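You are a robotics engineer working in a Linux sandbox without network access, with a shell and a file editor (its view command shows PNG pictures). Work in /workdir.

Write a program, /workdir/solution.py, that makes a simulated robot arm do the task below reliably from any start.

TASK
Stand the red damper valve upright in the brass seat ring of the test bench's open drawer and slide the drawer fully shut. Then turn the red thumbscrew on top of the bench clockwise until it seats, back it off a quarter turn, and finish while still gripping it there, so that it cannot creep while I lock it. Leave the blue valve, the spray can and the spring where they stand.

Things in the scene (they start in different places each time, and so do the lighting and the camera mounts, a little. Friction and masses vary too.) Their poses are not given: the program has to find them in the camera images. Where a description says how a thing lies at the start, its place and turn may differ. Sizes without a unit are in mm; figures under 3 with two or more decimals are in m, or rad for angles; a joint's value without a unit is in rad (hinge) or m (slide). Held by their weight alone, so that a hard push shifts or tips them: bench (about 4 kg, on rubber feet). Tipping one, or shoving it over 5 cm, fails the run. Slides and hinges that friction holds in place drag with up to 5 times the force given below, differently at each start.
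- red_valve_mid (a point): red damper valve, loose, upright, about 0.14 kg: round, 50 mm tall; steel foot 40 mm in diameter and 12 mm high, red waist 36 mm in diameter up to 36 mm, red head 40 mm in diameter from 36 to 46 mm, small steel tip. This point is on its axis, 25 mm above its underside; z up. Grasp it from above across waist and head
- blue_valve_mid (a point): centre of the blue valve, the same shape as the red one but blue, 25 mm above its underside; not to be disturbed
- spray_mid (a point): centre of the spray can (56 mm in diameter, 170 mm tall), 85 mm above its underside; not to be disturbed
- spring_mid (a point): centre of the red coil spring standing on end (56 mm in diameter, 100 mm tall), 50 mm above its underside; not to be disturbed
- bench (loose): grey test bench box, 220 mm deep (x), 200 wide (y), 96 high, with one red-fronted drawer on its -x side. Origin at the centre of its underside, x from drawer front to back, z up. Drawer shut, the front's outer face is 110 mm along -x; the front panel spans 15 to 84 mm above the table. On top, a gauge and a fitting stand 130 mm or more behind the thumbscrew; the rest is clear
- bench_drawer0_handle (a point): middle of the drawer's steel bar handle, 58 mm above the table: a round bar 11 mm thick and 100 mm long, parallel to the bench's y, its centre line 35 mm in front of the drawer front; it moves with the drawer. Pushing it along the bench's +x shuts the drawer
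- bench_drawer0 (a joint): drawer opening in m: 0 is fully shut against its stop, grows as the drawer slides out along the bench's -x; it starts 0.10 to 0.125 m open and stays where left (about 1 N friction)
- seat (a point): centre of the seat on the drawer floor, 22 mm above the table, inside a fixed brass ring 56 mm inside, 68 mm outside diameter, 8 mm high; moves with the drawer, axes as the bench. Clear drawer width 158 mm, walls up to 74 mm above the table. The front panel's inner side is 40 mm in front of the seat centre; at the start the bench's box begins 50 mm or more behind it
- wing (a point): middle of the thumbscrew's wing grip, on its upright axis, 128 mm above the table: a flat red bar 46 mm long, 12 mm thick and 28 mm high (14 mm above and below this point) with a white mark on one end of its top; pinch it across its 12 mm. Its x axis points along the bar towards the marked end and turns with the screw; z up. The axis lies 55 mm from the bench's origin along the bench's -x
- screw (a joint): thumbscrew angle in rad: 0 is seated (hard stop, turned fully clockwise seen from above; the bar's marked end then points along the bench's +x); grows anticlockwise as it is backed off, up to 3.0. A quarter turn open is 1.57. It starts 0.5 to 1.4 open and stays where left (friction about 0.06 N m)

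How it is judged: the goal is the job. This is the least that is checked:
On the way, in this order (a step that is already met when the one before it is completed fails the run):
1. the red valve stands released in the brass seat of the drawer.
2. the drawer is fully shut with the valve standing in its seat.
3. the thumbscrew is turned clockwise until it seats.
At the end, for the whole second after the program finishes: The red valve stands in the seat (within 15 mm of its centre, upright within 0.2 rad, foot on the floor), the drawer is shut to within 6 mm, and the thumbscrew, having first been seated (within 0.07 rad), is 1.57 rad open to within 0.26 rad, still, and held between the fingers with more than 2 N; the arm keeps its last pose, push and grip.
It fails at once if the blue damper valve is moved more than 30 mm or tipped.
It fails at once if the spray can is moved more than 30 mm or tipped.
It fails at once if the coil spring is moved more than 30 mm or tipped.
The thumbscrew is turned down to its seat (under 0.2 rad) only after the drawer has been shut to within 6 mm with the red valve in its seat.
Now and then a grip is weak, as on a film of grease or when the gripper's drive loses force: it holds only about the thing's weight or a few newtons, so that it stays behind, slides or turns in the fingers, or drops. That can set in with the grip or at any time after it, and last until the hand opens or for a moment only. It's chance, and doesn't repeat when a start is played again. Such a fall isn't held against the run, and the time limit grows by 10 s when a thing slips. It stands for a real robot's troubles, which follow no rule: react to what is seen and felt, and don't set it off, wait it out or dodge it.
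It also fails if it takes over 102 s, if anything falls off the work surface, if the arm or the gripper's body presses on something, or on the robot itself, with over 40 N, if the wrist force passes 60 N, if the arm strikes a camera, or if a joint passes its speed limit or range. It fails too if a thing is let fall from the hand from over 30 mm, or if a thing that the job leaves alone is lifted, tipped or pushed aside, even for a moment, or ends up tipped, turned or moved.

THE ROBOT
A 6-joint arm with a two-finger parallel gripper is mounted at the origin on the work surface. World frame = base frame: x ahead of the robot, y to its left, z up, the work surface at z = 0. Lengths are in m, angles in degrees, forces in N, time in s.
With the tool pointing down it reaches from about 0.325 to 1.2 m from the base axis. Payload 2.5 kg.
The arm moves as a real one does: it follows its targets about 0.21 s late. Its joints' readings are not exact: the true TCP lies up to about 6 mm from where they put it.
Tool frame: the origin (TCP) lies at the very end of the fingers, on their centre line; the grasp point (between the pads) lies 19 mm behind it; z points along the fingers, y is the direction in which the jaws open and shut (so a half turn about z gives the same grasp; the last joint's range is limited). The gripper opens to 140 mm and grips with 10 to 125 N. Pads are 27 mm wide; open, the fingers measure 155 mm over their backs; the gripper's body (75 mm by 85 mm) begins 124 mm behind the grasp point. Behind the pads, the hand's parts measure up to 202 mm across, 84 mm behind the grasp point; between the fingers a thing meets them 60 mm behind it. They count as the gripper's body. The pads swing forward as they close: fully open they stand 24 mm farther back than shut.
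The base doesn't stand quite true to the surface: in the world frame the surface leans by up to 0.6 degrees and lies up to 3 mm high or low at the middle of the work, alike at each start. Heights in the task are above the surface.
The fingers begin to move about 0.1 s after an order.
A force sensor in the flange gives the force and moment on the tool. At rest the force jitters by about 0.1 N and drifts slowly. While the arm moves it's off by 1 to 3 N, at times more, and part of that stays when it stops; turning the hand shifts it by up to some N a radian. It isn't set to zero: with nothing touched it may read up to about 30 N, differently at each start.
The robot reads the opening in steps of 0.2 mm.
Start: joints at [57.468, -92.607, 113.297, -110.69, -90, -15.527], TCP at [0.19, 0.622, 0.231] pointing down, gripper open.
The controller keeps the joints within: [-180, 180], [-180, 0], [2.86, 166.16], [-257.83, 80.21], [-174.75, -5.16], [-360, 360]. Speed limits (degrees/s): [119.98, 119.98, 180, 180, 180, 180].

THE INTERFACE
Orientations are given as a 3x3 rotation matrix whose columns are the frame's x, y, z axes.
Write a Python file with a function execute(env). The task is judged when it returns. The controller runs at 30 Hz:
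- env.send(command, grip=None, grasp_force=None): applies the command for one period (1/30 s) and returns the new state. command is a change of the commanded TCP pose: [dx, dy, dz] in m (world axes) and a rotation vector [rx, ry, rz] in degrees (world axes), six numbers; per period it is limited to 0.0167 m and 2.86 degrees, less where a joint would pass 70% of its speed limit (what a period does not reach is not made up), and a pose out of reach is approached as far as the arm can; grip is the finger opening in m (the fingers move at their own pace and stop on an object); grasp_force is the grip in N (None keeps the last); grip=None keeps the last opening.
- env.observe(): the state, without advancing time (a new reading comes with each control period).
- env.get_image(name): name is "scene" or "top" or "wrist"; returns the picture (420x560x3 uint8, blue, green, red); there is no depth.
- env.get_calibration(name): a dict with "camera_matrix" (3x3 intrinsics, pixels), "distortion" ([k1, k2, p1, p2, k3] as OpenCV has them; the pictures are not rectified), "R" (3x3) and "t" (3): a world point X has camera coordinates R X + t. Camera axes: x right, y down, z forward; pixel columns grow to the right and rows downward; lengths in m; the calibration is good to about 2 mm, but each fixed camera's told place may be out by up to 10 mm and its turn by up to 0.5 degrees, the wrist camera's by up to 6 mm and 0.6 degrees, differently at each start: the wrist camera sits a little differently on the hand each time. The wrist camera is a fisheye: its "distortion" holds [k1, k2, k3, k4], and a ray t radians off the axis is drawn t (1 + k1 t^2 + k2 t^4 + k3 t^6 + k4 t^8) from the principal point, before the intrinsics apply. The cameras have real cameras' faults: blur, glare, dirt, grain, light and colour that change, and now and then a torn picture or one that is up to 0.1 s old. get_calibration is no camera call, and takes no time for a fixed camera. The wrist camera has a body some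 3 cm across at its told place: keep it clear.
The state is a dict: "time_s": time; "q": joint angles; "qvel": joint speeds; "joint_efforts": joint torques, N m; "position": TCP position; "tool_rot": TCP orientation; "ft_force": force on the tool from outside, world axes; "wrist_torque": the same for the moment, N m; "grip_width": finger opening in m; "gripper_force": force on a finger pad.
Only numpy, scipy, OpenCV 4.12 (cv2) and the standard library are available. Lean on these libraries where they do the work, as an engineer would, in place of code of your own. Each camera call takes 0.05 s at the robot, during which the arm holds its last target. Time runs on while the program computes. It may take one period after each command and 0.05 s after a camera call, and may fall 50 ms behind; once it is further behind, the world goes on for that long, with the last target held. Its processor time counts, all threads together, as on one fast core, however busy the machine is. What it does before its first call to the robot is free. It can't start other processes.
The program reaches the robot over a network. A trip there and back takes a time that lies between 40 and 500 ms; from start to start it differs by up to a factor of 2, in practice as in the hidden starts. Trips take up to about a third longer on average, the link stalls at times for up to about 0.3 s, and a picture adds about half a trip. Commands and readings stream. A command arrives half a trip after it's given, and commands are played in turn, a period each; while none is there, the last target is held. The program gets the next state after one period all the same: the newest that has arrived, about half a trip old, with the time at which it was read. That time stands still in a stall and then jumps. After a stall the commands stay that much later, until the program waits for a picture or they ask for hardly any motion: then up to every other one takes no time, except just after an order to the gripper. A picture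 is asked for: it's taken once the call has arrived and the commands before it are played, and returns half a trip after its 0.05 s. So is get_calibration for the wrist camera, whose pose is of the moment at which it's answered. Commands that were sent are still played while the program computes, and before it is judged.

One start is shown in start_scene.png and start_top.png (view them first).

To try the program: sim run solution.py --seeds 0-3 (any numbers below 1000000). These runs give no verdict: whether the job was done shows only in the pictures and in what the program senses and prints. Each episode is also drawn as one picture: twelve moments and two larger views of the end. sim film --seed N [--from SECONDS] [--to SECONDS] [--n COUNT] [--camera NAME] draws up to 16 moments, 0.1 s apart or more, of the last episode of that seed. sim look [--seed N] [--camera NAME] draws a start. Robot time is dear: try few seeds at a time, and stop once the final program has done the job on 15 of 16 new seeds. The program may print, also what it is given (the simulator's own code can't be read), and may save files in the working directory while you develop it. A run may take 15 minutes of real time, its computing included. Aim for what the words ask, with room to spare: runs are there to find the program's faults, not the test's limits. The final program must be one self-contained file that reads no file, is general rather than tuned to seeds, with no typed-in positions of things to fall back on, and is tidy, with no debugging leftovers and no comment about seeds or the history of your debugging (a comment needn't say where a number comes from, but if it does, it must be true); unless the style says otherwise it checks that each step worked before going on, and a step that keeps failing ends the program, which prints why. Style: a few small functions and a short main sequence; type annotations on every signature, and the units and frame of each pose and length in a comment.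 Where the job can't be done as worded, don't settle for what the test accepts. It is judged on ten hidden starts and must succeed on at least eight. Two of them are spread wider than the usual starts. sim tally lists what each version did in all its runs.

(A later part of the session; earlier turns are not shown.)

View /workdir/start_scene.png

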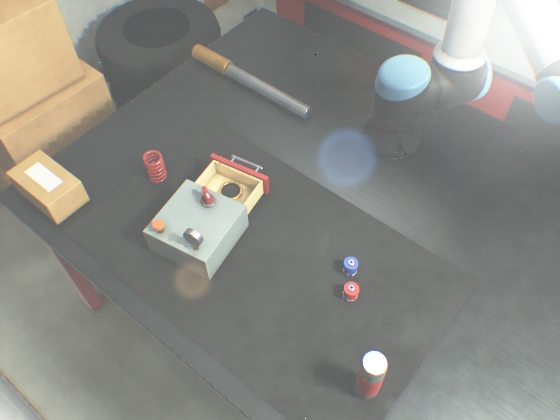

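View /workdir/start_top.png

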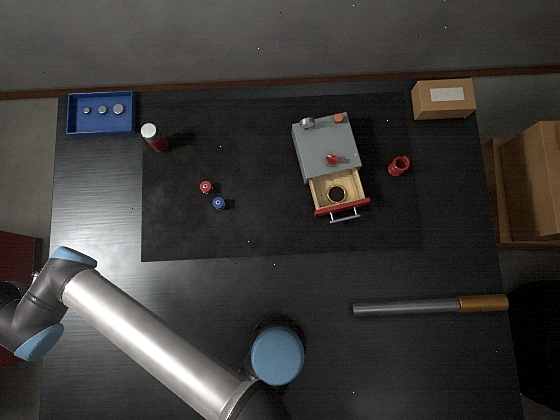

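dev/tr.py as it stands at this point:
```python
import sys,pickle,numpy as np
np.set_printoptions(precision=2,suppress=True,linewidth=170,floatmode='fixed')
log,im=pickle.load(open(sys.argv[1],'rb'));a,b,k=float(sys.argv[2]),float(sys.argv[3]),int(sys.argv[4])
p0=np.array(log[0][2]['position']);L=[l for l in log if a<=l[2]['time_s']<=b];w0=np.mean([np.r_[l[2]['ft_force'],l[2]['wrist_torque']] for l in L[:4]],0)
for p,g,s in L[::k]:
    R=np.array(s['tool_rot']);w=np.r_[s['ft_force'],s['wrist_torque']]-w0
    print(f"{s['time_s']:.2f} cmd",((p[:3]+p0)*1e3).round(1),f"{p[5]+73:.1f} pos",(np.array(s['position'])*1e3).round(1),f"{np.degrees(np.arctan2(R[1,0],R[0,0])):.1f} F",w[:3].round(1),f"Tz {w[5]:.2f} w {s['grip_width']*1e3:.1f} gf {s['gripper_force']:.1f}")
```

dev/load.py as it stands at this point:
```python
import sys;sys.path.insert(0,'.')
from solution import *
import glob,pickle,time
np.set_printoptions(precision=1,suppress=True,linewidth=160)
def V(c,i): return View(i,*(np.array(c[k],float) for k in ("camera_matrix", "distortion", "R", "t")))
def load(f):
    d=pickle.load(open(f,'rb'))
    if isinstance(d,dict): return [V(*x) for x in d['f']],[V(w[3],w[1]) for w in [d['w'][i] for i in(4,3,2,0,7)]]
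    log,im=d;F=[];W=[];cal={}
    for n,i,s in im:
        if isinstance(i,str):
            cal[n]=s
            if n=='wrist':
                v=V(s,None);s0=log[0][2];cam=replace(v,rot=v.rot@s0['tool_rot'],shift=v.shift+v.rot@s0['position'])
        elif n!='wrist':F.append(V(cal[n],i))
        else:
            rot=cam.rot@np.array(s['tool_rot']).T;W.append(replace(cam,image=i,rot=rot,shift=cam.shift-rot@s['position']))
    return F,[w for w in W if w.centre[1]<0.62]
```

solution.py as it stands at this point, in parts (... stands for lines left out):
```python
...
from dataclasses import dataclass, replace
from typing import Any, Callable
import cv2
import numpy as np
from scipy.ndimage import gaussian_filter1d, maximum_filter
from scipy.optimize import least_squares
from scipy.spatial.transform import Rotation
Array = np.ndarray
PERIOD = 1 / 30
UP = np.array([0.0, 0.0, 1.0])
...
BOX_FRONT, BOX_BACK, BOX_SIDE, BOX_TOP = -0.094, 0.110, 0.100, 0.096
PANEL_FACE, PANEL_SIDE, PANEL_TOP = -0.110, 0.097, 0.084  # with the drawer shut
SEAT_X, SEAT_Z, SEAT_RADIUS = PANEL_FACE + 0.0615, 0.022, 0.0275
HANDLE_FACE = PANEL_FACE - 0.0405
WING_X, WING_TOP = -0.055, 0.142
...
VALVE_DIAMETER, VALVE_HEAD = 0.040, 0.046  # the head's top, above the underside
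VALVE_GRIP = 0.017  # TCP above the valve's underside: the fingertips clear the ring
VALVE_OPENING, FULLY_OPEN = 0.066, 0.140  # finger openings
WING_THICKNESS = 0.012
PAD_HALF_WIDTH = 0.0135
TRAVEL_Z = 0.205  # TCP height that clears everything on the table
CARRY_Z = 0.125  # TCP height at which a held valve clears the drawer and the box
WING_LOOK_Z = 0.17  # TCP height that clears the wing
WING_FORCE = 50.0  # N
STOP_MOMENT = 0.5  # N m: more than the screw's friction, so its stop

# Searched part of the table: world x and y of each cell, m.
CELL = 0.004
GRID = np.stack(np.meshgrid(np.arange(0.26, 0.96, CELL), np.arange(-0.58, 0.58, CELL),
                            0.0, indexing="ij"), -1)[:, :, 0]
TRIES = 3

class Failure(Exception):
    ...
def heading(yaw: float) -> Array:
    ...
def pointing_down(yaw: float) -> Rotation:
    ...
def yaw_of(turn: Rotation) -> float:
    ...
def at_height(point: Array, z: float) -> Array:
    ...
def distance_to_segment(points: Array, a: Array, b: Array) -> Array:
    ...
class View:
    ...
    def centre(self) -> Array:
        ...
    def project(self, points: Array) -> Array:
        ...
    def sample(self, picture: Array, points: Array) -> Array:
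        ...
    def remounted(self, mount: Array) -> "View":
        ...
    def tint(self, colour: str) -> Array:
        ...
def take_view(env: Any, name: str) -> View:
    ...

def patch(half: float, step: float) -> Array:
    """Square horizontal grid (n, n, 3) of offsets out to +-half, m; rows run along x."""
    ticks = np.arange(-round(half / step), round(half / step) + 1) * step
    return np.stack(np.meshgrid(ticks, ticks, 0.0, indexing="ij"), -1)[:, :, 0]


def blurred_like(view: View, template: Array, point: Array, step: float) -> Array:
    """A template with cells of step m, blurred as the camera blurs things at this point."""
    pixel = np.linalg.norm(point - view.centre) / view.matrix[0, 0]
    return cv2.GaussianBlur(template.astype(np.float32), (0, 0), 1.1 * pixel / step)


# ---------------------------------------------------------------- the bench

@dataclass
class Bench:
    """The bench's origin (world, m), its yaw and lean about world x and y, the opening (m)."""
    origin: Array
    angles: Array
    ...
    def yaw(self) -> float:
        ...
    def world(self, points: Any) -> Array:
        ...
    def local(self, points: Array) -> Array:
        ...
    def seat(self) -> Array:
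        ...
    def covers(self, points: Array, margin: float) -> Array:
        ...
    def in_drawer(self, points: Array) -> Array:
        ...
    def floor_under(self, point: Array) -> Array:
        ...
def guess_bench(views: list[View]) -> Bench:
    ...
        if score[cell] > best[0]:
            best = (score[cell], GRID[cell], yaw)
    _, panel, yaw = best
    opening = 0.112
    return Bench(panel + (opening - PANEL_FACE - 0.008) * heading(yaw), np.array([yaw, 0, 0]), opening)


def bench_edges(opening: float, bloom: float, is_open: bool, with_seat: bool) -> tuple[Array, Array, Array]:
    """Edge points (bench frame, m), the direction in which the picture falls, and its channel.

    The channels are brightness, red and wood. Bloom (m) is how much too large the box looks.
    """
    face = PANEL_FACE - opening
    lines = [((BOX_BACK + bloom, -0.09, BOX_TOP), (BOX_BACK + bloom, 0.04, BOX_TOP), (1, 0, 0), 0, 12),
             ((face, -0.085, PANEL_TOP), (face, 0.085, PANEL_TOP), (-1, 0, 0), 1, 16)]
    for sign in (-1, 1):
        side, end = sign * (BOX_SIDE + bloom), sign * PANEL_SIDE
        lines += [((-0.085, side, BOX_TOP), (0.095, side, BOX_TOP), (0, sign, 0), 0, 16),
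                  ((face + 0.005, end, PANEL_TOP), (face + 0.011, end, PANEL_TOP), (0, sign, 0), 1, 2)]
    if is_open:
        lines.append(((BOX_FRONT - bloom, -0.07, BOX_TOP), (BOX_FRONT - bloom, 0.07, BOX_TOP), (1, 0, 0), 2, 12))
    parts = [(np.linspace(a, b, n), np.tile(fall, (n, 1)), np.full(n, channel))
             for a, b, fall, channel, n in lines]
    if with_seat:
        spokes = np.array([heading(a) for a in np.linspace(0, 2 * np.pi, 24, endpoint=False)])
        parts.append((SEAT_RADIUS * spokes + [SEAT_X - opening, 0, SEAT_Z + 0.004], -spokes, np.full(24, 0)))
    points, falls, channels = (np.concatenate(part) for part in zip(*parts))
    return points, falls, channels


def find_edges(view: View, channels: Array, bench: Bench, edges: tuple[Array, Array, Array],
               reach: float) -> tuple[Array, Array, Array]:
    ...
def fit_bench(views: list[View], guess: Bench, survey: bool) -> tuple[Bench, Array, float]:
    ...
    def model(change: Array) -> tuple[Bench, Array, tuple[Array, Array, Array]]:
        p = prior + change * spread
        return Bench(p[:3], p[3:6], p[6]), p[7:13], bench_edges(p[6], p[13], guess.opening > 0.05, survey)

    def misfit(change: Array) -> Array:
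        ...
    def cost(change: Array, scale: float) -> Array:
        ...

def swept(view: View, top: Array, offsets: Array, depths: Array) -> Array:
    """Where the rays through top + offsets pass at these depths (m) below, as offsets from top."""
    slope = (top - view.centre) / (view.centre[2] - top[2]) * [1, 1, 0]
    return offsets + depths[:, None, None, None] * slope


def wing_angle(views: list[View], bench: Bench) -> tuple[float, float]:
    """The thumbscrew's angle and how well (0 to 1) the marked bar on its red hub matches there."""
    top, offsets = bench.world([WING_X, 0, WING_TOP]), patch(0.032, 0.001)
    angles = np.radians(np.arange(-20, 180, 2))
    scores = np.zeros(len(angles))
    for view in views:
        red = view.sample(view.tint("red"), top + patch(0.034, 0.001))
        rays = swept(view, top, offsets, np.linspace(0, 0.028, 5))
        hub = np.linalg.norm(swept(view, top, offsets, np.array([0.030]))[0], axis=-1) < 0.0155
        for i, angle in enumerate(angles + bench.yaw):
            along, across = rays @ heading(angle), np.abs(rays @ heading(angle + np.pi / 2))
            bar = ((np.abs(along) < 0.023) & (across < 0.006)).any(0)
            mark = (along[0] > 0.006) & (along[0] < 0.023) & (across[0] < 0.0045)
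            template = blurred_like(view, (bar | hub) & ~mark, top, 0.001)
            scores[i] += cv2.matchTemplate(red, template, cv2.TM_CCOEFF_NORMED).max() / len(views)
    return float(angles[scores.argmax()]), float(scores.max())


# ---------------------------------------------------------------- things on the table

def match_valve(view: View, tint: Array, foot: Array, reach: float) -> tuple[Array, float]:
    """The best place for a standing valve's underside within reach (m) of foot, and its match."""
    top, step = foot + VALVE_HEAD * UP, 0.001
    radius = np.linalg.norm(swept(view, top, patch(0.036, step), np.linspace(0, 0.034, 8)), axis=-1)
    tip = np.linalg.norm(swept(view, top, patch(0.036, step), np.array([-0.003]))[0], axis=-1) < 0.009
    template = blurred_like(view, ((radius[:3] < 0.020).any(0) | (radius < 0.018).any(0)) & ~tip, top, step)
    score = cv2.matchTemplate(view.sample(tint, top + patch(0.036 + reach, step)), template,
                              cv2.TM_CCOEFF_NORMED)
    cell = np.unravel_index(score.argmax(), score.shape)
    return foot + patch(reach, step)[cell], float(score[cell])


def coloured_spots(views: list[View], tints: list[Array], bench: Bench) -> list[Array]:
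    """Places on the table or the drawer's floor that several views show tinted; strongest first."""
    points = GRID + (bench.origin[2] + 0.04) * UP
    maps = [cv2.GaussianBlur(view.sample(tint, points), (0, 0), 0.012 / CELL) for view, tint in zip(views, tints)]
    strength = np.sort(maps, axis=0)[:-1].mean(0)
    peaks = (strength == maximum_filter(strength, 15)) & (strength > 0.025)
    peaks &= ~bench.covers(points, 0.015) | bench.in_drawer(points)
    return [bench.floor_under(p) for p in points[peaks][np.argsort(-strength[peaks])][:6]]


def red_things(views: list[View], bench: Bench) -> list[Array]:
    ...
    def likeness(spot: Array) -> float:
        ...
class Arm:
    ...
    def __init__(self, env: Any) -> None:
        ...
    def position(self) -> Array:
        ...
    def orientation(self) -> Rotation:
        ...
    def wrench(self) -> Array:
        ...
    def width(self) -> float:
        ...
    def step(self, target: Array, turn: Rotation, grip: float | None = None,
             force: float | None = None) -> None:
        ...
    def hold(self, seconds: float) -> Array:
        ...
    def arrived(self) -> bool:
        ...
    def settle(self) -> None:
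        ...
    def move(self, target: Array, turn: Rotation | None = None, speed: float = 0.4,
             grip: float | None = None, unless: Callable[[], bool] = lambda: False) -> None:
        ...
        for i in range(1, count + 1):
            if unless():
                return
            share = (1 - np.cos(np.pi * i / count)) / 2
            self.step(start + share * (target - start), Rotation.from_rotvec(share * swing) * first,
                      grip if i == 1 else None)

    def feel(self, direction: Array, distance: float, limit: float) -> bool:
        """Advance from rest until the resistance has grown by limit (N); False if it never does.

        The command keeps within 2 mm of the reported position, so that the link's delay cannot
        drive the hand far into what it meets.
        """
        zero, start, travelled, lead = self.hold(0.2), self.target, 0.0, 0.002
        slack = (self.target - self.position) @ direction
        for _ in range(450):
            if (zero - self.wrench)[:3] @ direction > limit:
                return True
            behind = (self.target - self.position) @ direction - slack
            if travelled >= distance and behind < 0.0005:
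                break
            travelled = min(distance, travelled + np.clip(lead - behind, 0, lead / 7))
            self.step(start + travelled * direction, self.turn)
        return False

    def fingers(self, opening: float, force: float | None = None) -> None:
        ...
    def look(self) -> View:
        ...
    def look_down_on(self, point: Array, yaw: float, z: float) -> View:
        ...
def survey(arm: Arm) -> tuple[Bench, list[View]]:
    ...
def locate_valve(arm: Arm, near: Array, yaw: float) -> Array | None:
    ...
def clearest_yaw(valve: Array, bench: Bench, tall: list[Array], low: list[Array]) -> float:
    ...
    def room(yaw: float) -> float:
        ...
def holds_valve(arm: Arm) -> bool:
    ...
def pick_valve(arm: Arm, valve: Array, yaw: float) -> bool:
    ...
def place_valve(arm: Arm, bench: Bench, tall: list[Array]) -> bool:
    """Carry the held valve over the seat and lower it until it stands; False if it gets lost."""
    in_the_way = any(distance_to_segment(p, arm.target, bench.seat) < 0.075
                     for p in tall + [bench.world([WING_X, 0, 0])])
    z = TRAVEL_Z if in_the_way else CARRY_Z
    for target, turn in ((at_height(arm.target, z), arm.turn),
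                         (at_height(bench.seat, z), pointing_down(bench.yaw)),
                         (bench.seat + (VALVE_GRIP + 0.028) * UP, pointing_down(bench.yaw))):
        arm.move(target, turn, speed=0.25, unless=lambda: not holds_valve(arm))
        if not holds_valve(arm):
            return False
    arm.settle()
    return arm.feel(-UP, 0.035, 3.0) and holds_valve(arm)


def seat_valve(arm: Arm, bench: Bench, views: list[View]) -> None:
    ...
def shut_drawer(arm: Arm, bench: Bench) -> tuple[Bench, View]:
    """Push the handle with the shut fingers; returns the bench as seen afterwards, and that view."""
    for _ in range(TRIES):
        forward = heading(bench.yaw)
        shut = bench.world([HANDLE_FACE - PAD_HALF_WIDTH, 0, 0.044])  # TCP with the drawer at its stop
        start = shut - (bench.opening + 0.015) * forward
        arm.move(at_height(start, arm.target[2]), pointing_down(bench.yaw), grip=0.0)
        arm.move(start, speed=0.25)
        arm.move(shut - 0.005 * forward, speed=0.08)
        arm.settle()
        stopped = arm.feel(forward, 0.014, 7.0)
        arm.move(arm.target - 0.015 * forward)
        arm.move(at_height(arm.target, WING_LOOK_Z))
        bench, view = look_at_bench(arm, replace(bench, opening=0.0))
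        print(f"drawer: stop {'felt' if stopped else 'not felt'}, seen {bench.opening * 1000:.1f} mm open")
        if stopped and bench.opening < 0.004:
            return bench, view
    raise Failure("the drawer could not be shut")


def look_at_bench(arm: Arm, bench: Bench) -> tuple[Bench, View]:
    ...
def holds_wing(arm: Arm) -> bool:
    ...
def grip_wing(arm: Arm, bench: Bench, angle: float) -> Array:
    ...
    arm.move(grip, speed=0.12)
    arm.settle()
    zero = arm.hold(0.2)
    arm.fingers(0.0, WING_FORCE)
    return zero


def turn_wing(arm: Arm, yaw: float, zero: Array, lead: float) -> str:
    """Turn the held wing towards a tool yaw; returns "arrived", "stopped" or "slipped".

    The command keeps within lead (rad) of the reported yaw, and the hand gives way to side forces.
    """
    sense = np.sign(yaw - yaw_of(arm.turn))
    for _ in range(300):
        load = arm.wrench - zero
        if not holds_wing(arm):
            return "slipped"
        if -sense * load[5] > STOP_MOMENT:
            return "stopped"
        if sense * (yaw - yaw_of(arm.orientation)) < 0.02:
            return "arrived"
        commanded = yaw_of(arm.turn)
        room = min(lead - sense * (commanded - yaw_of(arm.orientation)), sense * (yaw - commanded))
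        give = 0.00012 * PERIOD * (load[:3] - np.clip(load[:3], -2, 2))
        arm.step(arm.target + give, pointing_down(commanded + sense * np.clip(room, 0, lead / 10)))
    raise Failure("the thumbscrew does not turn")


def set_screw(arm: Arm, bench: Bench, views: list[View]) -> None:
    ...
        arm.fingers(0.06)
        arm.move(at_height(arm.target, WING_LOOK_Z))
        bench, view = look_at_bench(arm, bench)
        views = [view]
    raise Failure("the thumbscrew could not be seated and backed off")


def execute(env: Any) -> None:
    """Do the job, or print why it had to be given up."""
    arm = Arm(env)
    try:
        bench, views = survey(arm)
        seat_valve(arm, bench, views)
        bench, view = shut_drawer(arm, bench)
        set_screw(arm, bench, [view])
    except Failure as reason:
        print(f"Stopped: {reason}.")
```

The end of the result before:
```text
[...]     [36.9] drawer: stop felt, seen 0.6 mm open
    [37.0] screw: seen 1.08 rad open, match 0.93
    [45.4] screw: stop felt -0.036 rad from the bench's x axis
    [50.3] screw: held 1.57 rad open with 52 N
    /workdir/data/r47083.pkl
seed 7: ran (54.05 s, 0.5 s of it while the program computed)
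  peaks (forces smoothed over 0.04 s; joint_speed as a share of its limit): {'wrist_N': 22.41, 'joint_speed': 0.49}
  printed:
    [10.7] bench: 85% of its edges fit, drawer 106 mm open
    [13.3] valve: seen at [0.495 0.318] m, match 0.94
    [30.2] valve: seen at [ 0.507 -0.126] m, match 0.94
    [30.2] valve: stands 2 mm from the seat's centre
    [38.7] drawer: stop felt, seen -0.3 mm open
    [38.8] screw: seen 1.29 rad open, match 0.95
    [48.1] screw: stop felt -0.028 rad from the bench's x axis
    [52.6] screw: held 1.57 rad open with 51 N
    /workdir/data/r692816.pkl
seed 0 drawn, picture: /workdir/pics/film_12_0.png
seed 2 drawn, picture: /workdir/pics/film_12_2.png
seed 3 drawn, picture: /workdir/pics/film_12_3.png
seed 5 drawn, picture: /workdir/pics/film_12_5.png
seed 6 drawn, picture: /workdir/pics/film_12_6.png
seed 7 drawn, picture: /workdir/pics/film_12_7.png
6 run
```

```bash
cd /workdir; python3 dev/tr.py data/r320347.pkl 36.3 53 6 | cut -c1-150; cat > dev/pk.py <<'E'
import sys,pickle,numpy as np
from scipy.ndimage import median_filter,maximum_filter1d
for f in sys.argv[1:]:
    log,im=pickle.load(open(f,'rb'));F=np.array([l[2]['ft_force'] for l in log]);F-=np.median(F,0);n=np.linalg.norm(F,axis=1)
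    T=np.array([l[2]['wrist_torque'][2] for l in log]);T-=np.median(T)
    k=np.where((n==maximum_filter1d(n,45))&(n>10))[0];print(f,[(round(log[i][2]['time_s'],1),F[i].round().tolist()) for i in k],T.max().round(2),T.min().round(2))
E
python3 dev/pk.py data/r{595317,207115,320347,47083,692816}.pkl; cat > dev/t4.py <<'E'
from load import *
F,W=load('data/r983699.pkl');b,m,q=fit_bench(W[:3],guess_bench(F),True);W=[w.remounted(m) for w in W]
p=np.array([.551,.235,.002]);P=p+.046*UP+patch(.06,.0004)
print([match_valve(v,v.tint('red'),p,.03) for v in W[3:]])
cv2.imwrite('m.png',np.vstack([np.hstack([v.sample(v.image,P) for v in W[3:]]),np.hstack([cv2.cvtColor((v.sample(v.tint('red'),P)*1000).clip(0,255).astype(np.uint8),8) for v in W[3:]])]))
E
python3 dev/t4.py
```

View /workdir/m.png

```text
36.31 cmd [ 659.50 -112.60  131.00] 41.8 pos [ 659.10 -112.50  164.20] 41.4 F [0.50 0.80 1.00] Tz -0.01 w 44.9 gf 0.0
36.52 cmd [ 659.50 -112.60  118.30] 41.8 pos [ 659.60 -112.70  145.80] 41.7 F [-0.00 -0.90 -0.40] Tz 0.04 w 44.9 gf 0.0
36.70 cmd [ 659.50 -112.60  118.00] 41.8 pos [ 659.50 -112.60  128.30] 41.8 F [ 0.00 -0.10 -0.40] Tz 0.01 w 44.9 gf 0.0
36.91 cmd [ 659.50 -112.60  118.00] 41.8 pos [ 659.40 -112.60  119.60] 41.8 F [-0.70 -0.50 -1.10] Tz 0.03 w 44.9 gf 0.0
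37.12 cmd [ 659.50 -112.60  118.00] 41.8 pos [ 659.50 -112.60  118.20] 41.8 F [-0.70  0.20 -1.30] Tz 0.01 w 44.9 gf 0.0
37.19 cmd [ 659.50 -112.60  118.00] 41.8 pos [ 659.50 -112.60  118.10] 41.8 F [-0.50 -0.10 -1.10] Tz 0.02 w 44.9 gf 0.0
37.51 cmd [ 659.50 -112.60  118.00] 41.8 pos [ 659.50 -112.60  118.00] 41.8 F [-0.70 -0.20 -1.00] Tz 0.03 w 44.9 gf 0.0
37.70 cmd [ 659.50 -112.60  118.00] 41.8 pos [ 659.50 -112.60  118.00] 41.8 F [-0.50 -0.10 -1.10] Tz 0.00 w 29.0 gf 0.0
37.92 cmd [ 659.50 -112.60  118.00] 41.8 pos [ 659.80 -113.00  118.30] 41.8 F [ 1.90 -3.50 -1.00] Tz 0.23 w 9.4 gf 51.4
38.10 cmd [ 659.50 -112.60  118.00] 39.5 pos [ 659.80 -113.00  118.30] 41.8 F [ 2.20 -3.10 -0.80] Tz 0.22 w 9.4 gf 51.4
38.31 cmd [ 659.50 -112.70  118.00] 32.6 pos [ 659.80 -113.00  118.30] 41.7 F [ 2.00 -3.10 -1.40] Tz 0.23 w 9.4 gf 51.4
38.50 cmd [ 659.50 -112.70  118.00] 27.6 pos [ 659.90 -113.00  118.30] 38.4 F [ 3.30 -4.40 -0.80] Tz 0.24 w 9.4 gf 51.4
38.72 cmd [ 659.60 -112.80  118.00] 22.0 pos [ 659.90 -113.10  118.30] 32.0 F [ 3.40 -4.80 -1.60] Tz 0.19 w 9.4 gf 51.3
38.92 cmd [ 659.60 -112.80  118.00] 16.6 pos [ 659.90 -113.20  118.30] 26.8 F [ 3.80 -5.20 -1.80] Tz 0.14 w 9.4 gf 51.3
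39.11 cmd [ 659.70 -112.90  118.00] 11.5 pos [ 660.00 -113.30  118.30] 21.4 F [ 4.70 -6.80 -0.90] Tz 0.11 w 9.4 gf 51.3
39.30 cmd [ 659.80 -113.00  118.00] 5.9 pos [ 660.00 -113.40  118.30] 16.5 F [ 4.30 -6.40 -2.40] Tz 0.07 w 9.4 gf 51.3
39.52 cmd [ 659.80 -113.10  118.00] 0.1 pos [ 660.10 -113.50  118.30] 10.5 F [ 4.00 -6.90 -1.60] Tz 0.02 w 9.4 gf 51.3
39.71 cmd [ 659.90 -113.20  118.00] -2.2 pos [ 660.10 -113.60  118.30] 5.4 F [ 3.80 -6.50 -0.20] Tz -0.07 w 9.4 gf 51.4
39.92 cmd [ 659.90 -113.30  118.00] -2.2 pos [ 660.10 -113.70  118.30] -0.1 F [ 2.60 -7.40 -0.40] Tz -0.09 w 9.4 gf 51.4
40.12 cmd [ 659.90 -113.40  118.00] -2.6 pos [ 660.20 -113.70  118.30] -1.9 F [ 2.30 -6.10  0.30] Tz -0.15 w 9.4 gf 51.5
40.32 cmd [ 660.00 -113.50  118.00] -3.5 pos [ 660.20 -113.80  118.30] -2.3 F [ 2.10 -5.20  1.30] Tz -0.15 w 9.4 gf 51.6
40.52 cmd [ 660.00 -113.60  118.00] -4.2 pos [ 660.20 -113.80  118.30] -2.9 F [ 1.50 -5.00  1.70] Tz -0.16 w 9.4 gf 51.6
40.72 cmd [ 660.00 -113.60  118.10] -4.9 pos [ 660.20 -113.80  118.30] -3.7 F [ 1.50 -4.40  2.00] Tz -0.17 w 9.4 gf 51.7
40.92 cmd [ 660.00 -113.70  118.10] -5.7 pos [ 660.20 -113.90  118.30] -4.4 F [ 0.80 -4.10  2.40] Tz -0.16 w 9.4 gf 51.7
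41.11 cmd [ 660.00 -113.70  118.10] -6.4 pos [ 660.20 -113.90  118.30] -5.1 F [ 1.70 -3.60  2.40] Tz -0.19 w 9.4 gf 51.6
41.30 cmd [ 660.00 -113.80  118.10] -7.1 pos [ 660.20 -113.90  118.30] -5.8 F [ 2.60 -3.50  1.30] Tz -0.22 w 9.4 gf 51.6
41.52 cmd [ 660.00 -113.80  118.20] -7.9 pos [ 660.20 -113.90  118.30] -6.6 F [ 2.60 -3.60  0.70] Tz -0.11 w 9.4 gf 51.6
41.71 cmd [ 660.00 -113.80  118.20] -8.6 pos [ 660.20 -114.00  118.30] -7.3 F [ 2.40 -3.60  0.30] Tz 0.19 w 9.4 gf 51.8
41.89 cmd [ 660.10 -113.80  118.20] -9.2 pos [ 660.20 -114.00  118.30] -7.9 F [ 1.90 -3.70  0.80] Tz 0.43 w 9.4 gf 52.7
42.12 cmd [ 660.10 -113.90  118.20] -4.9 pos [ 660.20 -114.00  118.40] -8.7 F [ 1.60 -3.60  1.00] Tz 0.66 w 9.4 gf 54.9
42.32 cmd [ 660.10 -113.90  118.20] 2.0 pos [ 660.20 -114.00  118.30] -8.0 F [ 1.20 -3.60  0.80] Tz 0.33 w 9.4 gf 52.3
42.52 cmd [ 660.10 -113.90  118.20] 4.6 pos [ 660.20 -114.00  118.30] -2.8 F [ 0.70 -1.60  1.90] Tz -0.63 w 9.4 gf 51.7
42.71 cmd [ 660.10 -113.90  118.20] 4.6 pos [ 660.00 -113.90  118.10] 2.5 F [ 0.80 -1.00 -0.80] Tz -0.33 w 17.4 gf 0.0
42.90 cmd [ 660.10 -113.90  118.20] 4.6 pos [ 660.10 -113.90  118.20] 4.2 F [ 0.90 -1.00 -1.40] Tz -0.30 w 59.8 gf 0.0
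43.12 cmd [ 660.10 -113.90  144.10] 4.6 pos [ 660.10 -113.90  118.20] 4.6 F [ 1.10 -1.10 -1.30] Tz -0.30 w 60.0 gf 0.0
43.32 cmd [ 660.10 -113.90  170.00] 4.6 pos [ 659.80 -113.80  125.30] 4.6 F [ 0.90 -1.90 -2.60] Tz -0.28 w 60.0 gf 0.0
43.51 cmd [ 630.20 -103.70  170.00] 0.6 pos [ 660.30 -114.00  152.20] 4.6 F [ 1.00 -0.00  0.40] Tz -0.32 w 60.0 gf 0.0
43.72 cmd [580.80 -86.70 170.00] -6.0 pos [ 653.30 -111.70  167.30] 3.6 F [ 3.20 -1.50 -0.80] Tz -0.30 w 95.0 gf 0.0
43.92 cmd [579.50 -86.30 170.00] -6.2 pos [610.50 -97.10 170.20] -2.1 F [ 0.60 -1.30  0.00] Tz -0.38 w 139.9 gf 0.0
44.12 cmd [579.50 -86.30 170.00] -6.2 pos [585.60 -88.40 170.30] -5.4 F [ 0.70 -1.10 -0.00] Tz -0.44 w 139.9 gf 0.0
44.65 cmd [608.50 -96.10 170.00] -3.3 pos [579.50 -86.30 170.00] -6.2 F [ 1.40 -2.00 -0.00] Tz -0.45 w 139.9 gf 0.0
44.88 cmd [ 656.50 -112.30  170.00] 1.5 pos [588.30 -89.10 170.10] -5.3 F [-1.20 -0.10 -0.30] Tz -0.42 w 109.4 gf 0.0
45.08 cmd [ 657.80 -112.70  163.10] 1.7 pos [ 627.50 -102.60  170.70] -1.4 F [ 1.30 -0.00 -1.10] Tz -0.36 w 61.5 gf 0.0
45.27 cmd [ 657.80 -112.70  142.10] 1.7 pos [ 652.40 -111.00  168.50] 1.1 F [ 1.70 -1.00 -1.10] Tz -0.35 w 44.9 gf 0.0
45.48 cmd [ 657.80 -112.70  122.50] 1.7 pos [ 657.20 -112.60  155.70] 1.6 F [ 2.10 -0.50  0.40] Tz -0.35 w 44.9 gf 0.0
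45.68 cmd [ 657.80 -112.70  118.00] 1.7 pos [ 657.80 -112.70  135.60] 1.7 F [ 2.00 -2.00 -0.70] Tz -0.35 w 44.9 gf 0.0
45.88 cmd [ 657.80 -112.70  118.00] 1.7 pos [ 657.70 -112.70  121.90] 1.7 F [ 1.70 -0.60 -0.60] Tz -0.37 w 44.9 gf 0.0
46.09 cmd [ 657.80 -112.70  118.00] 1.7 pos [ 657.80 -112.70  118.50] 1.7 F [ 0.50 -1.20 -0.50] Tz -0.31 w 44.9 gf 0.0
46.27 cmd [ 657.80 -112.70  118.00] 1.7 pos [ 657.80 -112.70  118.10] 1.7 F [ 0.60 -1.10 -0.30] Tz -0.34 w 44.9 gf 0.0
46.49 cmd [ 657.80 -112.70  118.00] 1.7 pos [ 657.80 -112.70  118.00] 1.7 F [ 0.50 -1.50 -0.40] Tz -0.32 w 44.9 gf 0.0
46.67 cmd [ 657.80 -112.70  118.00] 1.7 pos [ 657.90 -113.40  118.40] 1.7 F [-2.30 -8.20  3.30] Tz -0.29 w 9.4 gf 51.3
46.88 cmd [ 657.80 -112.70  118.00] 1.7 pos [ 657.90 -113.40  118.40] 1.7 F [-1.60 -8.30  2.80] Tz -0.25 w 9.4 gf 51.2
47.08 cmd [ 657.80 -112.80  118.00] 6.3 pos [ 657.90 -113.40  118.30] 1.7 F [-1.70 -8.30  2.80] Tz -0.25 w 9.4 gf 51.2
47.28 cmd [ 657.80 -112.90  118.10] 13.1 pos [ 657.90 -113.40  118.30] 3.1 F [-1.50 -7.10  2.50] Tz -0.61 w 9.4 gf 51.3
47.47 cmd [ 657.80 -113.00  118.10] 18.6 pos [ 657.90 -113.60  118.40] 7.9 F [-0.80 -7.60  2.50] Tz -0.56 w 9.4 gf 51.2
47.68 cmd [ 657.80 -113.10  118.10] 24.0 pos [ 657.90 -113.70  118.40] 14.5 F [-1.60 -8.00  1.40] Tz -0.48 w 9.4 gf 51.1
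47.88 cmd [ 657.80 -113.30  118.10] 30.4 pos [ 657.90 -113.80  118.40] 19.7 F [-0.50 -8.90  0.60] Tz -0.44 w 9.4 gf 51.1
48.06 cmd [ 657.80 -113.40  118.10] 35.3 pos [ 657.90 -113.90  118.40] 24.8 F [ 0.20 -8.20  0.70] Tz -0.39 w 9.4 gf 51.0
48.28 cmd [ 657.80 -113.50  118.10] 41.7 pos [ 658.00 -114.10  118.40] 31.4 F [ 0.20 -8.20  0.20] Tz -0.33 w 9.4 gf 51.0
48.48 cmd [ 657.80 -113.70  118.10] 47.4 pos [ 658.00 -114.20  118.40] 36.9 F [-0.30 -8.80 -0.90] Tz -0.28 w 9.4 gf 50.9
48.68 cmd [ 657.80 -113.80  118.10] 53.4 pos [ 658.00 -114.30  118.40] 42.9 F [ 1.70 -8.00 -0.90] Tz -0.27 w 9.4 gf 50.8
48.88 cmd [ 657.80 -113.90  118.10] 59.2 pos [ 658.10 -114.40  118.40] 48.4 F [ 1.70 -8.20 -2.00] Tz -0.22 w 9.4 gf 50.7
49.07 cmd [ 657.80 -114.00  118.10] 65.1 pos [ 658.20 -114.50  118.40] 54.1 F [ 2.40 -7.20 -3.00] Tz -0.22 w 9.4 gf 50.7
49.25 cmd [ 657.80 -114.10  118.00] 70.3 pos [ 658.20 -114.60  118.40] 59.3 F [ 3.40 -8.00 -3.80] Tz -0.18 w 9.4 gf 50.6
49.45 cmd [ 657.80 -114.20  118.00] 75.6 pos [ 658.30 -114.70  118.40] 65.1 F [ 4.00 -7.50 -4.20] Tz -0.18 w 9.4 gf 50.5
49.68 cmd [ 657.90 -114.30  118.00] 81.8 pos [ 658.40 -114.80  118.40] 71.5 F [ 4.60 -7.30 -4.40] Tz -0.18 w 9.4 gf 50.5
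49.88 cmd [ 657.90 -114.40  117.90] 81.8 pos [ 658.50 -114.90  118.40] 77.2 F [ 4.50 -6.40 -4.00] Tz -0.20 w 9.4 gf 50.5
50.08 cmd [ 658.00 -114.50  117.90] 81.8 pos [ 658.60 -114.90  118.40] 80.8 F [ 5.40 -6.00 -4.00] Tz -0.16 w 9.4 gf 50.6
50.28 cmd [ 658.00 -114.50  117.90] 81.8 pos [ 658.60 -115.00  118.40] 81.6 F [ 3.80 -5.60 -1.80] Tz -0.16 w 9.4 gf 50.7
50.47 cmd [ 658.00 -114.50  117.90] 81.8 pos [ 658.60 -115.00  118.40] 81.7 F [ 3.60 -5.40 -1.60] Tz -0.18 w 9.4 gf 50.8
50.68 cmd [ 658.00 -114.50  117.90] 81.8 pos [ 658.60 -115.00  118.40] 81.7 F [ 3.60 -4.80 -1.50] Tz -0.18 w 9.4 gf 50.8
50.88 cmd [ 658.00 -114.50  117.90] 81.8 pos [ 658.60 -115.00  118.40] 81.7 F [ 3.60 -4.70 -1.60] Tz -0.18 w 9.4 gf 50.8
51.08 cmd [ 658.00 -114.50  117.90] 81.8 pos [ 658.60 -115.00  118.40] 81.7 F [ 3.70 -4.90 -1.50] Tz -0.18 w 9.4 gf 50.8
51.27 cmd [ 658.00 -114.50  117.90] 81.8 pos [ 658.60 -115.00  118.40] 81.7 F [ 3.70 -4.90 -1.80] Tz -0.18 w 9.4 gf 50.8
51.48 cmd [ 658.00 -114.50  117.90] 81.8 pos [ 658.60 -115.00  118.30] 81.7 F [ 3.30 -5.00 -1.50] Tz -0.19 w 9.4 gf 50.8
51.68 cmd [ 658.00 -114.50  117.90] 81.8 pos [ 658.60 -115.00  118.40] 81.7 F [ 3.50 -4.70 -1.50] Tz -0.18 w 9.4 gf 50.8
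51.88 cmd [ 658.00 -114.50  117.90] 81.8 pos [ 658.60 -115.00  118.40] 81.7 F [ 3.40 -4.70 -1.70] Tz -0.19 w 9.4 gf 50.8
52.08 cmd [ 658.00 -114.50  117.90] 81.8 pos [ 658.70 -115.00  118.40] 81.7 F [ 3.50 -4.90 -1.60] Tz -0.19 w 9.4 gf 50.8
52.27 cmd [ 658.00 -114.50  117.90] 81.8 pos [ 658.60 -115.00  118.30] 81.7 F [ 3.60 -4.70 -1.50] Tz -0.19 w 9.4 gf 50.8
data/r595317.pkl [(23.6, [-3.0, 1.0, 17.0]), (32.1, [-26.0, 4.0, 23.0]), (37.0, [19.0, -10.0, -7.0])] 0.87 -0.32
data/r207115.pkl [(27.5, [-2.0, 6.0, 19.0]), (35.6, [-23.0, -3.0, 17.0])] 0.86 -0.14
data/r320347.pkl [(25.1, [-3.0, 3.0, 19.0]), (33.0, [-25.0, 3.0, 22.0]), (46.6, [-4.0, -21.0, 9.0])] 1.16 -0.94
data/r47083.pkl [(26.2, [-3.0, 2.0, 20.0]), (35.0, [-27.0, -3.0, 21.0]), (48.3, [-4.0, 10.0, 3.0]), (49.8, [-7.0, 7.0, 2.0])] 1.11 -0.17
data/r692816.pkl [(36.8, [-19.0, 0.0, 14.0]), (50.3, [2.0, 10.0, 5.0]), (51.6, [-5.0, 9.0, 5.0])] 0.99 -0.16
[(array([0.6, 0.2, 0. ]), 0.5623888969421387), (array([0.6, 0.2, 0. ]), 0.6702743172645569), (array([0.6, 0.2, 0. ]), 0.5554571151733398)]
```

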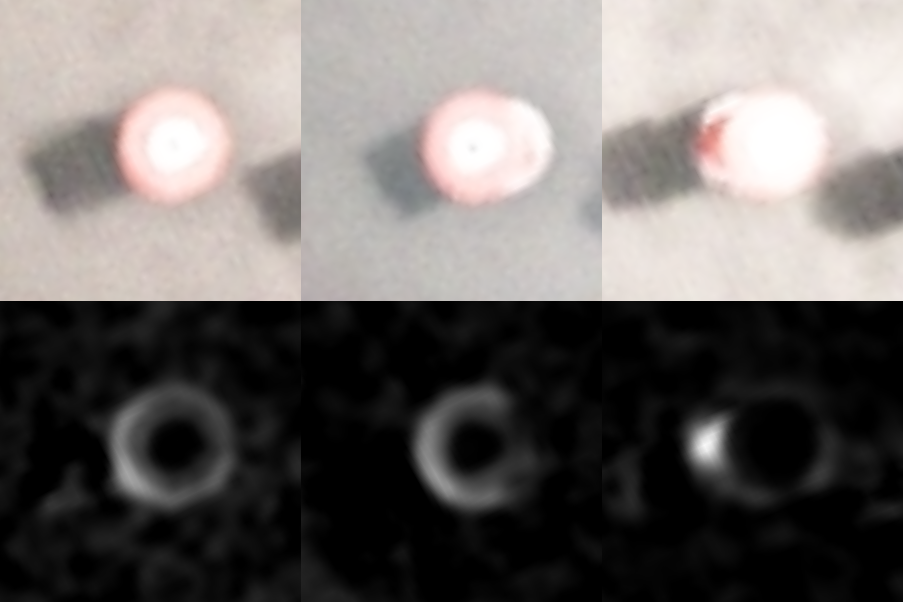

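```bash
cd /workdir; python3 - <<'E'
s=open('/workdir/solution.py').read()
a=s.index("def match_valve");b=s.index("def coloured_spots")
s=s[:a]+'''def best_match(view: View, tint: Array, point: Array, shape: Array, reach: float) -> tuple[Array, float]:
    """The shift (m, within reach) that best lays a shape around point on the tint, and its match.

    The shape is a horizontal mask with 1 mm cells.
    """
    seen = view.sample(tint, point + patch(len(shape) // 2 * 0.001 + reach, 0.001))
    pixel = np.linalg.norm(point - view.centre) / view.matrix[0, 0]
    template = cv2.GaussianBlur(shape.astype(np.float32), (0, 0), 1.1 * pixel / 0.001)
    score = cv2.matchTemplate(seen, template, cv2.TM_CCOEFF_NORMED)
    cell = np.unravel_index(score.argmax(), score.shape)
    return patch(reach, 0.001)[cell], float(score[cell])


def match_valve(view: View, tint: Array, foot: Array, reach: float) -> tuple[Array, float]:
    """The best place for a standing valve's underside within reach (m) of foot, and its match.

    It shows as a red body around the steel tip or, if overexposed, as only the head's red rim.
    """
    top = foot + VALVE_HEAD * UP
    radius = np.linalg.norm(swept(view, top, patch(0.036, 0.001), np.linspace(-0.003, 0.034, 12)), axis=-1)
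    body = ((radius[1:5] < 0.020).any(0) | (radius < 0.018).any(0)) & (radius[0] > 0.009)
    rim = (radius[1] > 0.014) & (radius[1] < 0.022)
    shift, match = max((best_match(view, tint, top, shape, reach) for shape in (body, rim)), key=lambda m: m[1])
    return foot + shift, match


'''+s[b:]
# move best_match up beside patch, drop blurred_like
a=s.index("def best_match");b=s.index("def match_valve");bm=s[a:b];s=s[:a]+s[b:]
a=s.index("def swept");b=s.index("def wing_angle");sw=s[a:b];s=s[:a]+s[b:]
a=s.index("def blurred_like");b=s.index("# ---------------------------------------------------------------- the bench");s=s[:a]+sw+bm+s[b:]
a=s.index("def wing_angle");b=s.index("# ---------------------------------------------------------------- things")
s=s[:a]+'''def wing_angle(view: View, bench: Bench) -> tuple[float, float]:
    """The thumbscrew's angle and how well (0 to 1) the marked bar on its red hub matches there."""
    top, red = bench.world([WING_X, 0, WING_TOP]), view.tint("red")
    rays = swept(view, top, patch(0.032, 0.001), np.linspace(0, 0.029, 5))
    hub = np.linalg.norm(rays[-1], axis=-1) < 0.0155

    def match(angle: float) -> float:
        along, across = rays @ heading(bench.yaw + angle), np.abs(rays @ heading(bench.yaw + angle + np.pi / 2))
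        bar = ((np.abs(along) < 0.023) & (across < 0.006)).any(0)
        mark = (along[0] > 0.006) & (along[0] < 0.023) & (across[0] < 0.0045)
        return best_match(view, red, top, (bar | hub) & ~mark, 0.002)[1]

    angle = max(np.radians(np.arange(2, 172, 2)), key=match)
    return float(angle), match(angle)


'''+s[b:]
s=s.replace("is_open: bool, ","").replace("guess.opening > 0.05, ","")
s=s.replace('''    if is_open:
        lines.append(((BOX_FRONT - bloom, -0.07, BOX_TOP), (BOX_FRONT - bloom, 0.07, BOX_TOP), (1, 0, 0), 2, 12))
''','')
s=s.replace('''    face = PANEL_FACE - opening
    lines = [((BOX_BACK + bloom, -0.09, BOX_TOP), (BOX_BACK + bloom, 0.04, BOX_TOP), (1, 0, 0), 0, 12),
''','''    face, front, back = PANEL_FACE - opening, BOX_FRONT - bloom, BOX_BACK + bloom
    lines = [((back, -0.09, BOX_TOP), (back, 0.04, BOX_TOP), (1, 0, 0), 0, 12),
             ((front, -0.07, BOX_TOP), (front, 0.07, BOX_TOP), (1, 0, 0), 2, 12),
''')
s=s.replace("distance: float, limit: float) -> bool:","distance: float, limit: float, lead: float) -> bool:").replace("keeps within 2 mm of the reported position, so that the link's delay cannot\n        drive","keeps within lead (m) of the reported position, so that the link's delay\n        cannot drive").replace("zero, start, travelled, lead = self.hold(0.2), self.target, 0.0, 0.002","zero, start, travelled = self.hold(0.2), self.target, 0.0")
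s=s.replace("arm.feel(-UP, 0.035, 3.0)","arm.feel(-UP, 0.035, 3.0, 0.002)").replace("arm.feel(forward, 0.014, 7.0)","arm.feel(forward, 0.014, 7.0, 0.0012)")
a=s.index("def turn_wing");b=s.index("def execute")
s=s[:a]+'''def turn_wing(arm: Arm, yaw: float, zero: Array, lead: float, limit: float) -> str:
    """Turn the held wing towards a tool yaw; returns "arrived", "stopped" or "slipped".

    It counts as stopped once the opposing moment has grown by limit (N m). The command keeps
    within lead (rad) of the reported yaw, and the hand gives way to forces over the zero wrench.
    """
    sense, first = np.sign(yaw - yaw_of(arm.turn)), arm.wrench[5]
    for _ in range(300):
        commanded, reported = yaw_of(arm.turn), yaw_of(arm.orientation)
        if not holds_wing(arm):
            return "slipped"
        if sense * (first - arm.wrench[5]) > limit:
            return "stopped"
        if sense * (yaw - reported) < 0.02:
            return "arrived"
        room = min(lead - sense * (commanded - reported), sense * (yaw - commanded))
        force = (arm.wrench - zero)[:3]
        give = 0.00012 * PERIOD * (force - np.clip(force, -2, 2))
        arm.step(arm.target + give, pointing_down(commanded + sense * np.clip(room, 0, lead / 10)))
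    raise Failure("the thumbscrew does not turn")


def seat_screw(arm: Arm, bench: Bench, zero: Array) -> float | None:
    """Turn the held wing clockwise to its stop; returns the tool yaw there, or None if not felt."""
    if yaw_of(arm.turn) > bench.yaw + 0.1 and turn_wing(arm, bench.yaw + 0.07, zero, 0.2, 1.3) != "arrived":
        return None
    stopped = turn_wing(arm, bench.yaw - 0.15, zero, 0.022, 0.4) == "stopped"
    yaw = yaw_of(arm.orientation)
    print(f"screw: stop {'felt' if stopped else 'not felt'} at {yaw - bench.yaw:+.3f} rad from the bench's x axis")
    return yaw if stopped and yaw < bench.yaw + 0.03 else None


def set_screw(arm: Arm, bench: Bench, view: View) -> None:
    """Seat the thumbscrew, back it off a quarter turn and keep hold; grips anew if it slips."""
    seated = None  # tool yaw at the screw's stop
    for _ in range(TRIES + 1):
        angle, match = wing_angle(view, bench)
        print(f"screw: seen {angle:.2f} rad open, match {match:.2f}")
        zero = grip_wing(arm, bench, angle)
        if seated is None:
            seated = seat_screw(arm, bench, zero)
        if seated is not None and turn_wing(arm, seated + np.pi / 2, zero, 0.2, 2.5) == "arrived":
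            arm.hold(0.3)
            if holds_wing(arm):
                print(f"screw: held {yaw_of(arm.orientation) - seated:.2f} rad open "
                      f"with {arm.state['gripper_force']:.0f} N")
                return
        print("screw: gripping it anew")
        arm.fingers(0.06)
        arm.move(at_height(arm.target, WING_LOOK_Z))
        bench, view = look_at_bench(arm, bench)
    raise Failure("the thumbscrew could not be seated and backed off")


'''+s[b:]
s=s.replace("set_screw(arm, bench, [view])","set_screw(arm, bench, view)").replace("STOP_MOMENT = 0.5  # N m: more than the screw's friction, so its stop\n","")
open('/workdir/solution.py','w').write(s)
E
cat > dev/t4.py <<'E'
from load import *
for f in sorted(glob.glob('data/r*.pkl')):
    F,W=load(f);b,m,q=fit_bench(W[:3],guess_bench(F),True);W=[w.remounted(m) for w in W]
    vs=F+W[:3];r=red_things(vs,b);print(f,len(W))
    for p in r: print('  ',p*1e3,[round(match_valve(v,v.tint('red'),p,.02)[1],2) for v in vs])
    print('   close',[(lambda x:(x[0]*1e3,round(x[1],2)))(match_valve(v,v.tint('red'),r[0],.03)) for v in W[3:6]][:3 if len(W)==6 and f[6:9] in('983','541') else 1])
    for w in W[5:]:
        b2,_,q=fit_bench([w],replace(b,opening=0),False)
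        if q>.5:print('   relook',(b2.origin-b.origin)*1e3,round(b2.opening*1e3,1),round(q,2),np.round(wing_angle(w,b2),2).tolist())
    log=pickle.load(open(f,'rb'))[0];g=np.array([(l[2]['grip_width'],l[2]['gripper_force']) for l in log])
    k=(abs(g[1:,0]-g[:-1,0])<.0005)&(g[1:,0]<.043)&(g[1:,0]>.003);print('   gf',sorted(set(g[1:][k][:,1].round(0).tolist())))
E
python3 dev/t4.py
```

```text
data/r201499.pkl 6
   [484.1 112.2   0.2] [0.93, 0.96, 0.96, 0.95, 0.89]
   [ 796.1 -167.8   -0.3] [0.26, 0.29, 0.88, 0.72, 0.87]
   [712.1 404.2   2.7] [0.8, 0.67, 0.56, 0.58, 0.29]
   [ 528.1 -367.8   -2.4] [0.63, 0.51, 0.6, 0.53, 0.52]
   [736.1 480.2   3.2] [0.04, 0.17, 0.81, 0.77, 0.0]
   close [(array([478.1, 118.2,   0.2]), 0.94)]
   relook [ 0.8  0.5 -0. ] -0.8 0.99 [0.91, 0.94]
   gf [24.0, 25.0, 26.0, 27.0, 50.0, 51.0, 52.0, 53.0, 54.0]
data/r207115.pkl 6
   [371.9 360.2   3.5] [0.93, 0.96, 0.93, 0.91, 0.62]
   [715.9 344.2   2.7] [0.81, 0.71, 0.59, 0.6, 0.58]
   [ 535.9 -483.8   -1.2] [0.65, 0.56, 0.55, 0.55, 0.55]
   close [(array([362.9, 370.2,   3.5]), 0.9)]
   relook [ 0.1  0.2 -0. ] -0.7 0.99 [0.94, 0.98]
   gf [20.0, 21.0, 51.0, 52.0]
data/r320347.pkl 7
   [580.  272.2  -1.1] [0.91, 0.89, 0.97, 0.95, 0.56]
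   [720.  376.2  -0.5] [0.79, 0.7, 0.67, 0.64, 0.39]
   [724.  452.2  -0.1] [0.05, 0.25, 0.79, 0.81, 0.56]
   [868.  -51.8  -2.4] [0.26, 0.28, 0.65, 0.65, 0.71]
   [ 516.  -443.8   -4.6] [0.7, 0.49, 0.55, 0.58, 0.57]
   [ 924.  -579.8   -4.9] [0.34, 0.36, 0.35, 0.37, 0.45]
   close [(array([573. , 277.2,  -1.1]), 0.9)]
   relook [-0.2  0.6  0. ] -1.2 0.97 [0.84, 0.98]
   relook [-1.6  0.3  0. ] -1.3 0.96 [0.14, 0.98]
   gf [20.0, 21.0, 51.0, 52.0, 53.0, 54.0, 55.0, 56.0]
data/r47083.pkl 6
   [424.  352.2   3.4] [0.94, 0.94, 0.91, 0.64, 0.94]
   [ 836.  -103.8    0.7] [0.61, 0.24, 0.89, 0.56, 0.88]
   [720.  364.2   3.2] [0.76, 0.63, 0.55, 0.56, 0.23]
   [ 536.  -375.8   -0.5] [0.61, 0.57, 0.47, 0.53, 0.54]
   close [(array([417. , 351.2,   3.4]), 0.95)]
   relook [ 0.  -0.2 -0. ] -0.4 0.96 [1.08, 0.93]
   gf [20.0, 21.0, 51.0, 52.0, 53.0, 54.0]
data/r541107.pkl 6
   [552.2 228.1   2.7] [0.94, 0.96, 0.77, 0.77, 0.31]
   [680.2 480.1   3.8] [0.2, 0.27, 0.77, 0.84, 0.53]
   [664.2 384.1   3.5] [0.79, 0.65, 0.64, 0.69, 0.36]
   [ 536.2 -451.9    1.5] [0.53, 0.54, 0.76, 0.55, 0.5]
   close [(array([551.2, 241.1,   2.7]), 0.56), (array([551.2, 244.1,   2.7]), 0.53), (array([551.2, 242.1,   2.7]), 0.61)]
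   gf []
data/r595317.pkl 6
   [499.9  84.3   0.2] [0.93, 0.9, 0.95, 0.94, 0.93]
   [691.9 440.2   2.1] [0.81, 0.73, 0.61, 0.68, 0.0]
   [ 491.9 -379.7   -2.8] [0.52, 0.6, 0.79, 0.54, 0.55]
   close [(array([496.9,  95.3,   0.2]), 0.95)]
   relook [ 0.5  0.4 -0. ] -0.4 0.95 [1.19, 0.97]
   gf [19.0, 20.0, 21.0, 51.0, 52.0]
data/r692816.pkl 6
   [495.9 308.2   2.5] [0.94, 0.96, 0.74, 0.68, 0.0]
   [695.9 392.2   2.3] [0.8, 0.65, 0.6, 0.63, 0.22]
   [ 575.9 -399.8   -1. ] [0.49, 0.62, 0.66, 0.55, 0.55]
   close [(array([494.9, 318.2,   2.5]), 0.94)]
   relook [ 0.8  0.1 -0. ] -0.8 0.93 [1.29, 0.94]
   gf [19.0, 20.0, 21.0, 22.0, 51.0, 52.0, 53.0]
data/r983699.pkl 6
   [552.2 228.    2.4] [0.94, 0.96, 0.78, 0.76, 0.23]
   [664.2 384.    3.1] [0.79, 0.65, 0.66, 0.69, -0.0]
   [ 528.2 -488.     2. ] [0.59, 0.61, 0.63, 0.69, 0.71]
   [ 536.2 -452.     2. ] [0.53, 0.54, 0.72, 0.52, 0.53]
   close [(array([550.2, 242. ,   2.4]), 0.76), (array([550.2, 243. ,   2.4]), 0.84), (array([550.2, 234. ,   2.4]), 0.56)]
   gf []
```

```bash
cd /workdir; cat > dev/t5.py <<'E'
from load import *
for f in ['data/r541107.pkl','data/r983699.pkl','data/r47083.pkl','data/c63373.pkl']:
    F,W=load(f);b,m,q=fit_bench(W[:3],guess_bench(F),True);W=[w.remounted(m) for w in W]
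    p=red_things(F+W[:3],b)[0] if 'c6' not in f else np.array([.724,.371,0])
    for v in W[3:6]:
        top=p+VALVE_HEAD*UP;r=v.image[...,2];br=cv2.subtract(r,cv2.medianBlur(r,41)).astype(np.float32)
        rad=np.linalg.norm(patch(.036,.001),axis=-1)
        sh=lambda x:((p+x[0])[:2]*1e3,round(x[1],2))
        B,G,R=cv2.split(v.image.astype(np.float32))
        print(f,'disc',sh(best_match(v,br,top,rad<.021,.03)),'sqrt',(lambda x:(x[0][:2]*1e3,round(x[1],2)))(match_valve(v,np.sqrt(v.tint('red')),p,.03)),'rg',(lambda x:(x[0][:2]*1e3,round(x[1],2)))(match_valve(v,R-G,p,.03)))
E
python3 dev/t5.py
```

```text
data/r541107.pkl disc (array([549.2, 243.1]), 0.97) sqrt (array([550.2, 244.1]), 0.53) rg (array([551.2, 244.1]), 0.45)
data/r541107.pkl disc (array([549.2, 242.1]), 0.96) sqrt (array([550.2, 245.1]), 0.53) rg (array([577.2, 258.1]), 0.34)
data/r541107.pkl disc (array([549.2, 243.1]), 0.97) sqrt (array([550.2, 244.1]), 0.57) rg (array([550.2, 244.1]), 0.53)
data/r983699.pkl disc (array([549.2, 244. ]), 0.98) sqrt (array([549.2, 243. ]), 0.72) rg (array([549.2, 244. ]), 0.77)
data/r983699.pkl disc (array([549.2, 248. ]), 0.94) sqrt (array([550.2, 243. ]), 0.81) rg (array([549.2, 244. ]), 0.86)
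data/r983699.pkl disc (array([548.2, 241. ]), 0.93) sqrt (array([550.2, 234. ]), 0.51) rg (array([553.2, 235. ]), 0.41)
data/r47083.pkl disc (array([416. , 352.2]), 0.97) sqrt (array([417. , 351.2]), 0.87) rg (array([417. , 352.2]), 0.98)
data/r47083.pkl disc (array([396. , 360.2]), 0.43) sqrt (array([431. , 381.2]), 0.22) rg (array([450. , 349.2]), 0.4)
data/r47083.pkl disc (array([405. , 370.2]), 0.1) sqrt (array([403. , 337.2]), 0.58) rg (array([407. , 336.2]), 0.53)
data/c63373.pkl disc (array([694., 369.]), 0.45) sqrt (array([726., 371.]), 0.57) rg (array([723., 374.]), 0.68)
data/c63373.pkl disc (array([736., 376.]), 0.63) sqrt (array([720., 369.]), 0.57) rg (array([719., 376.]), 0.63)
```

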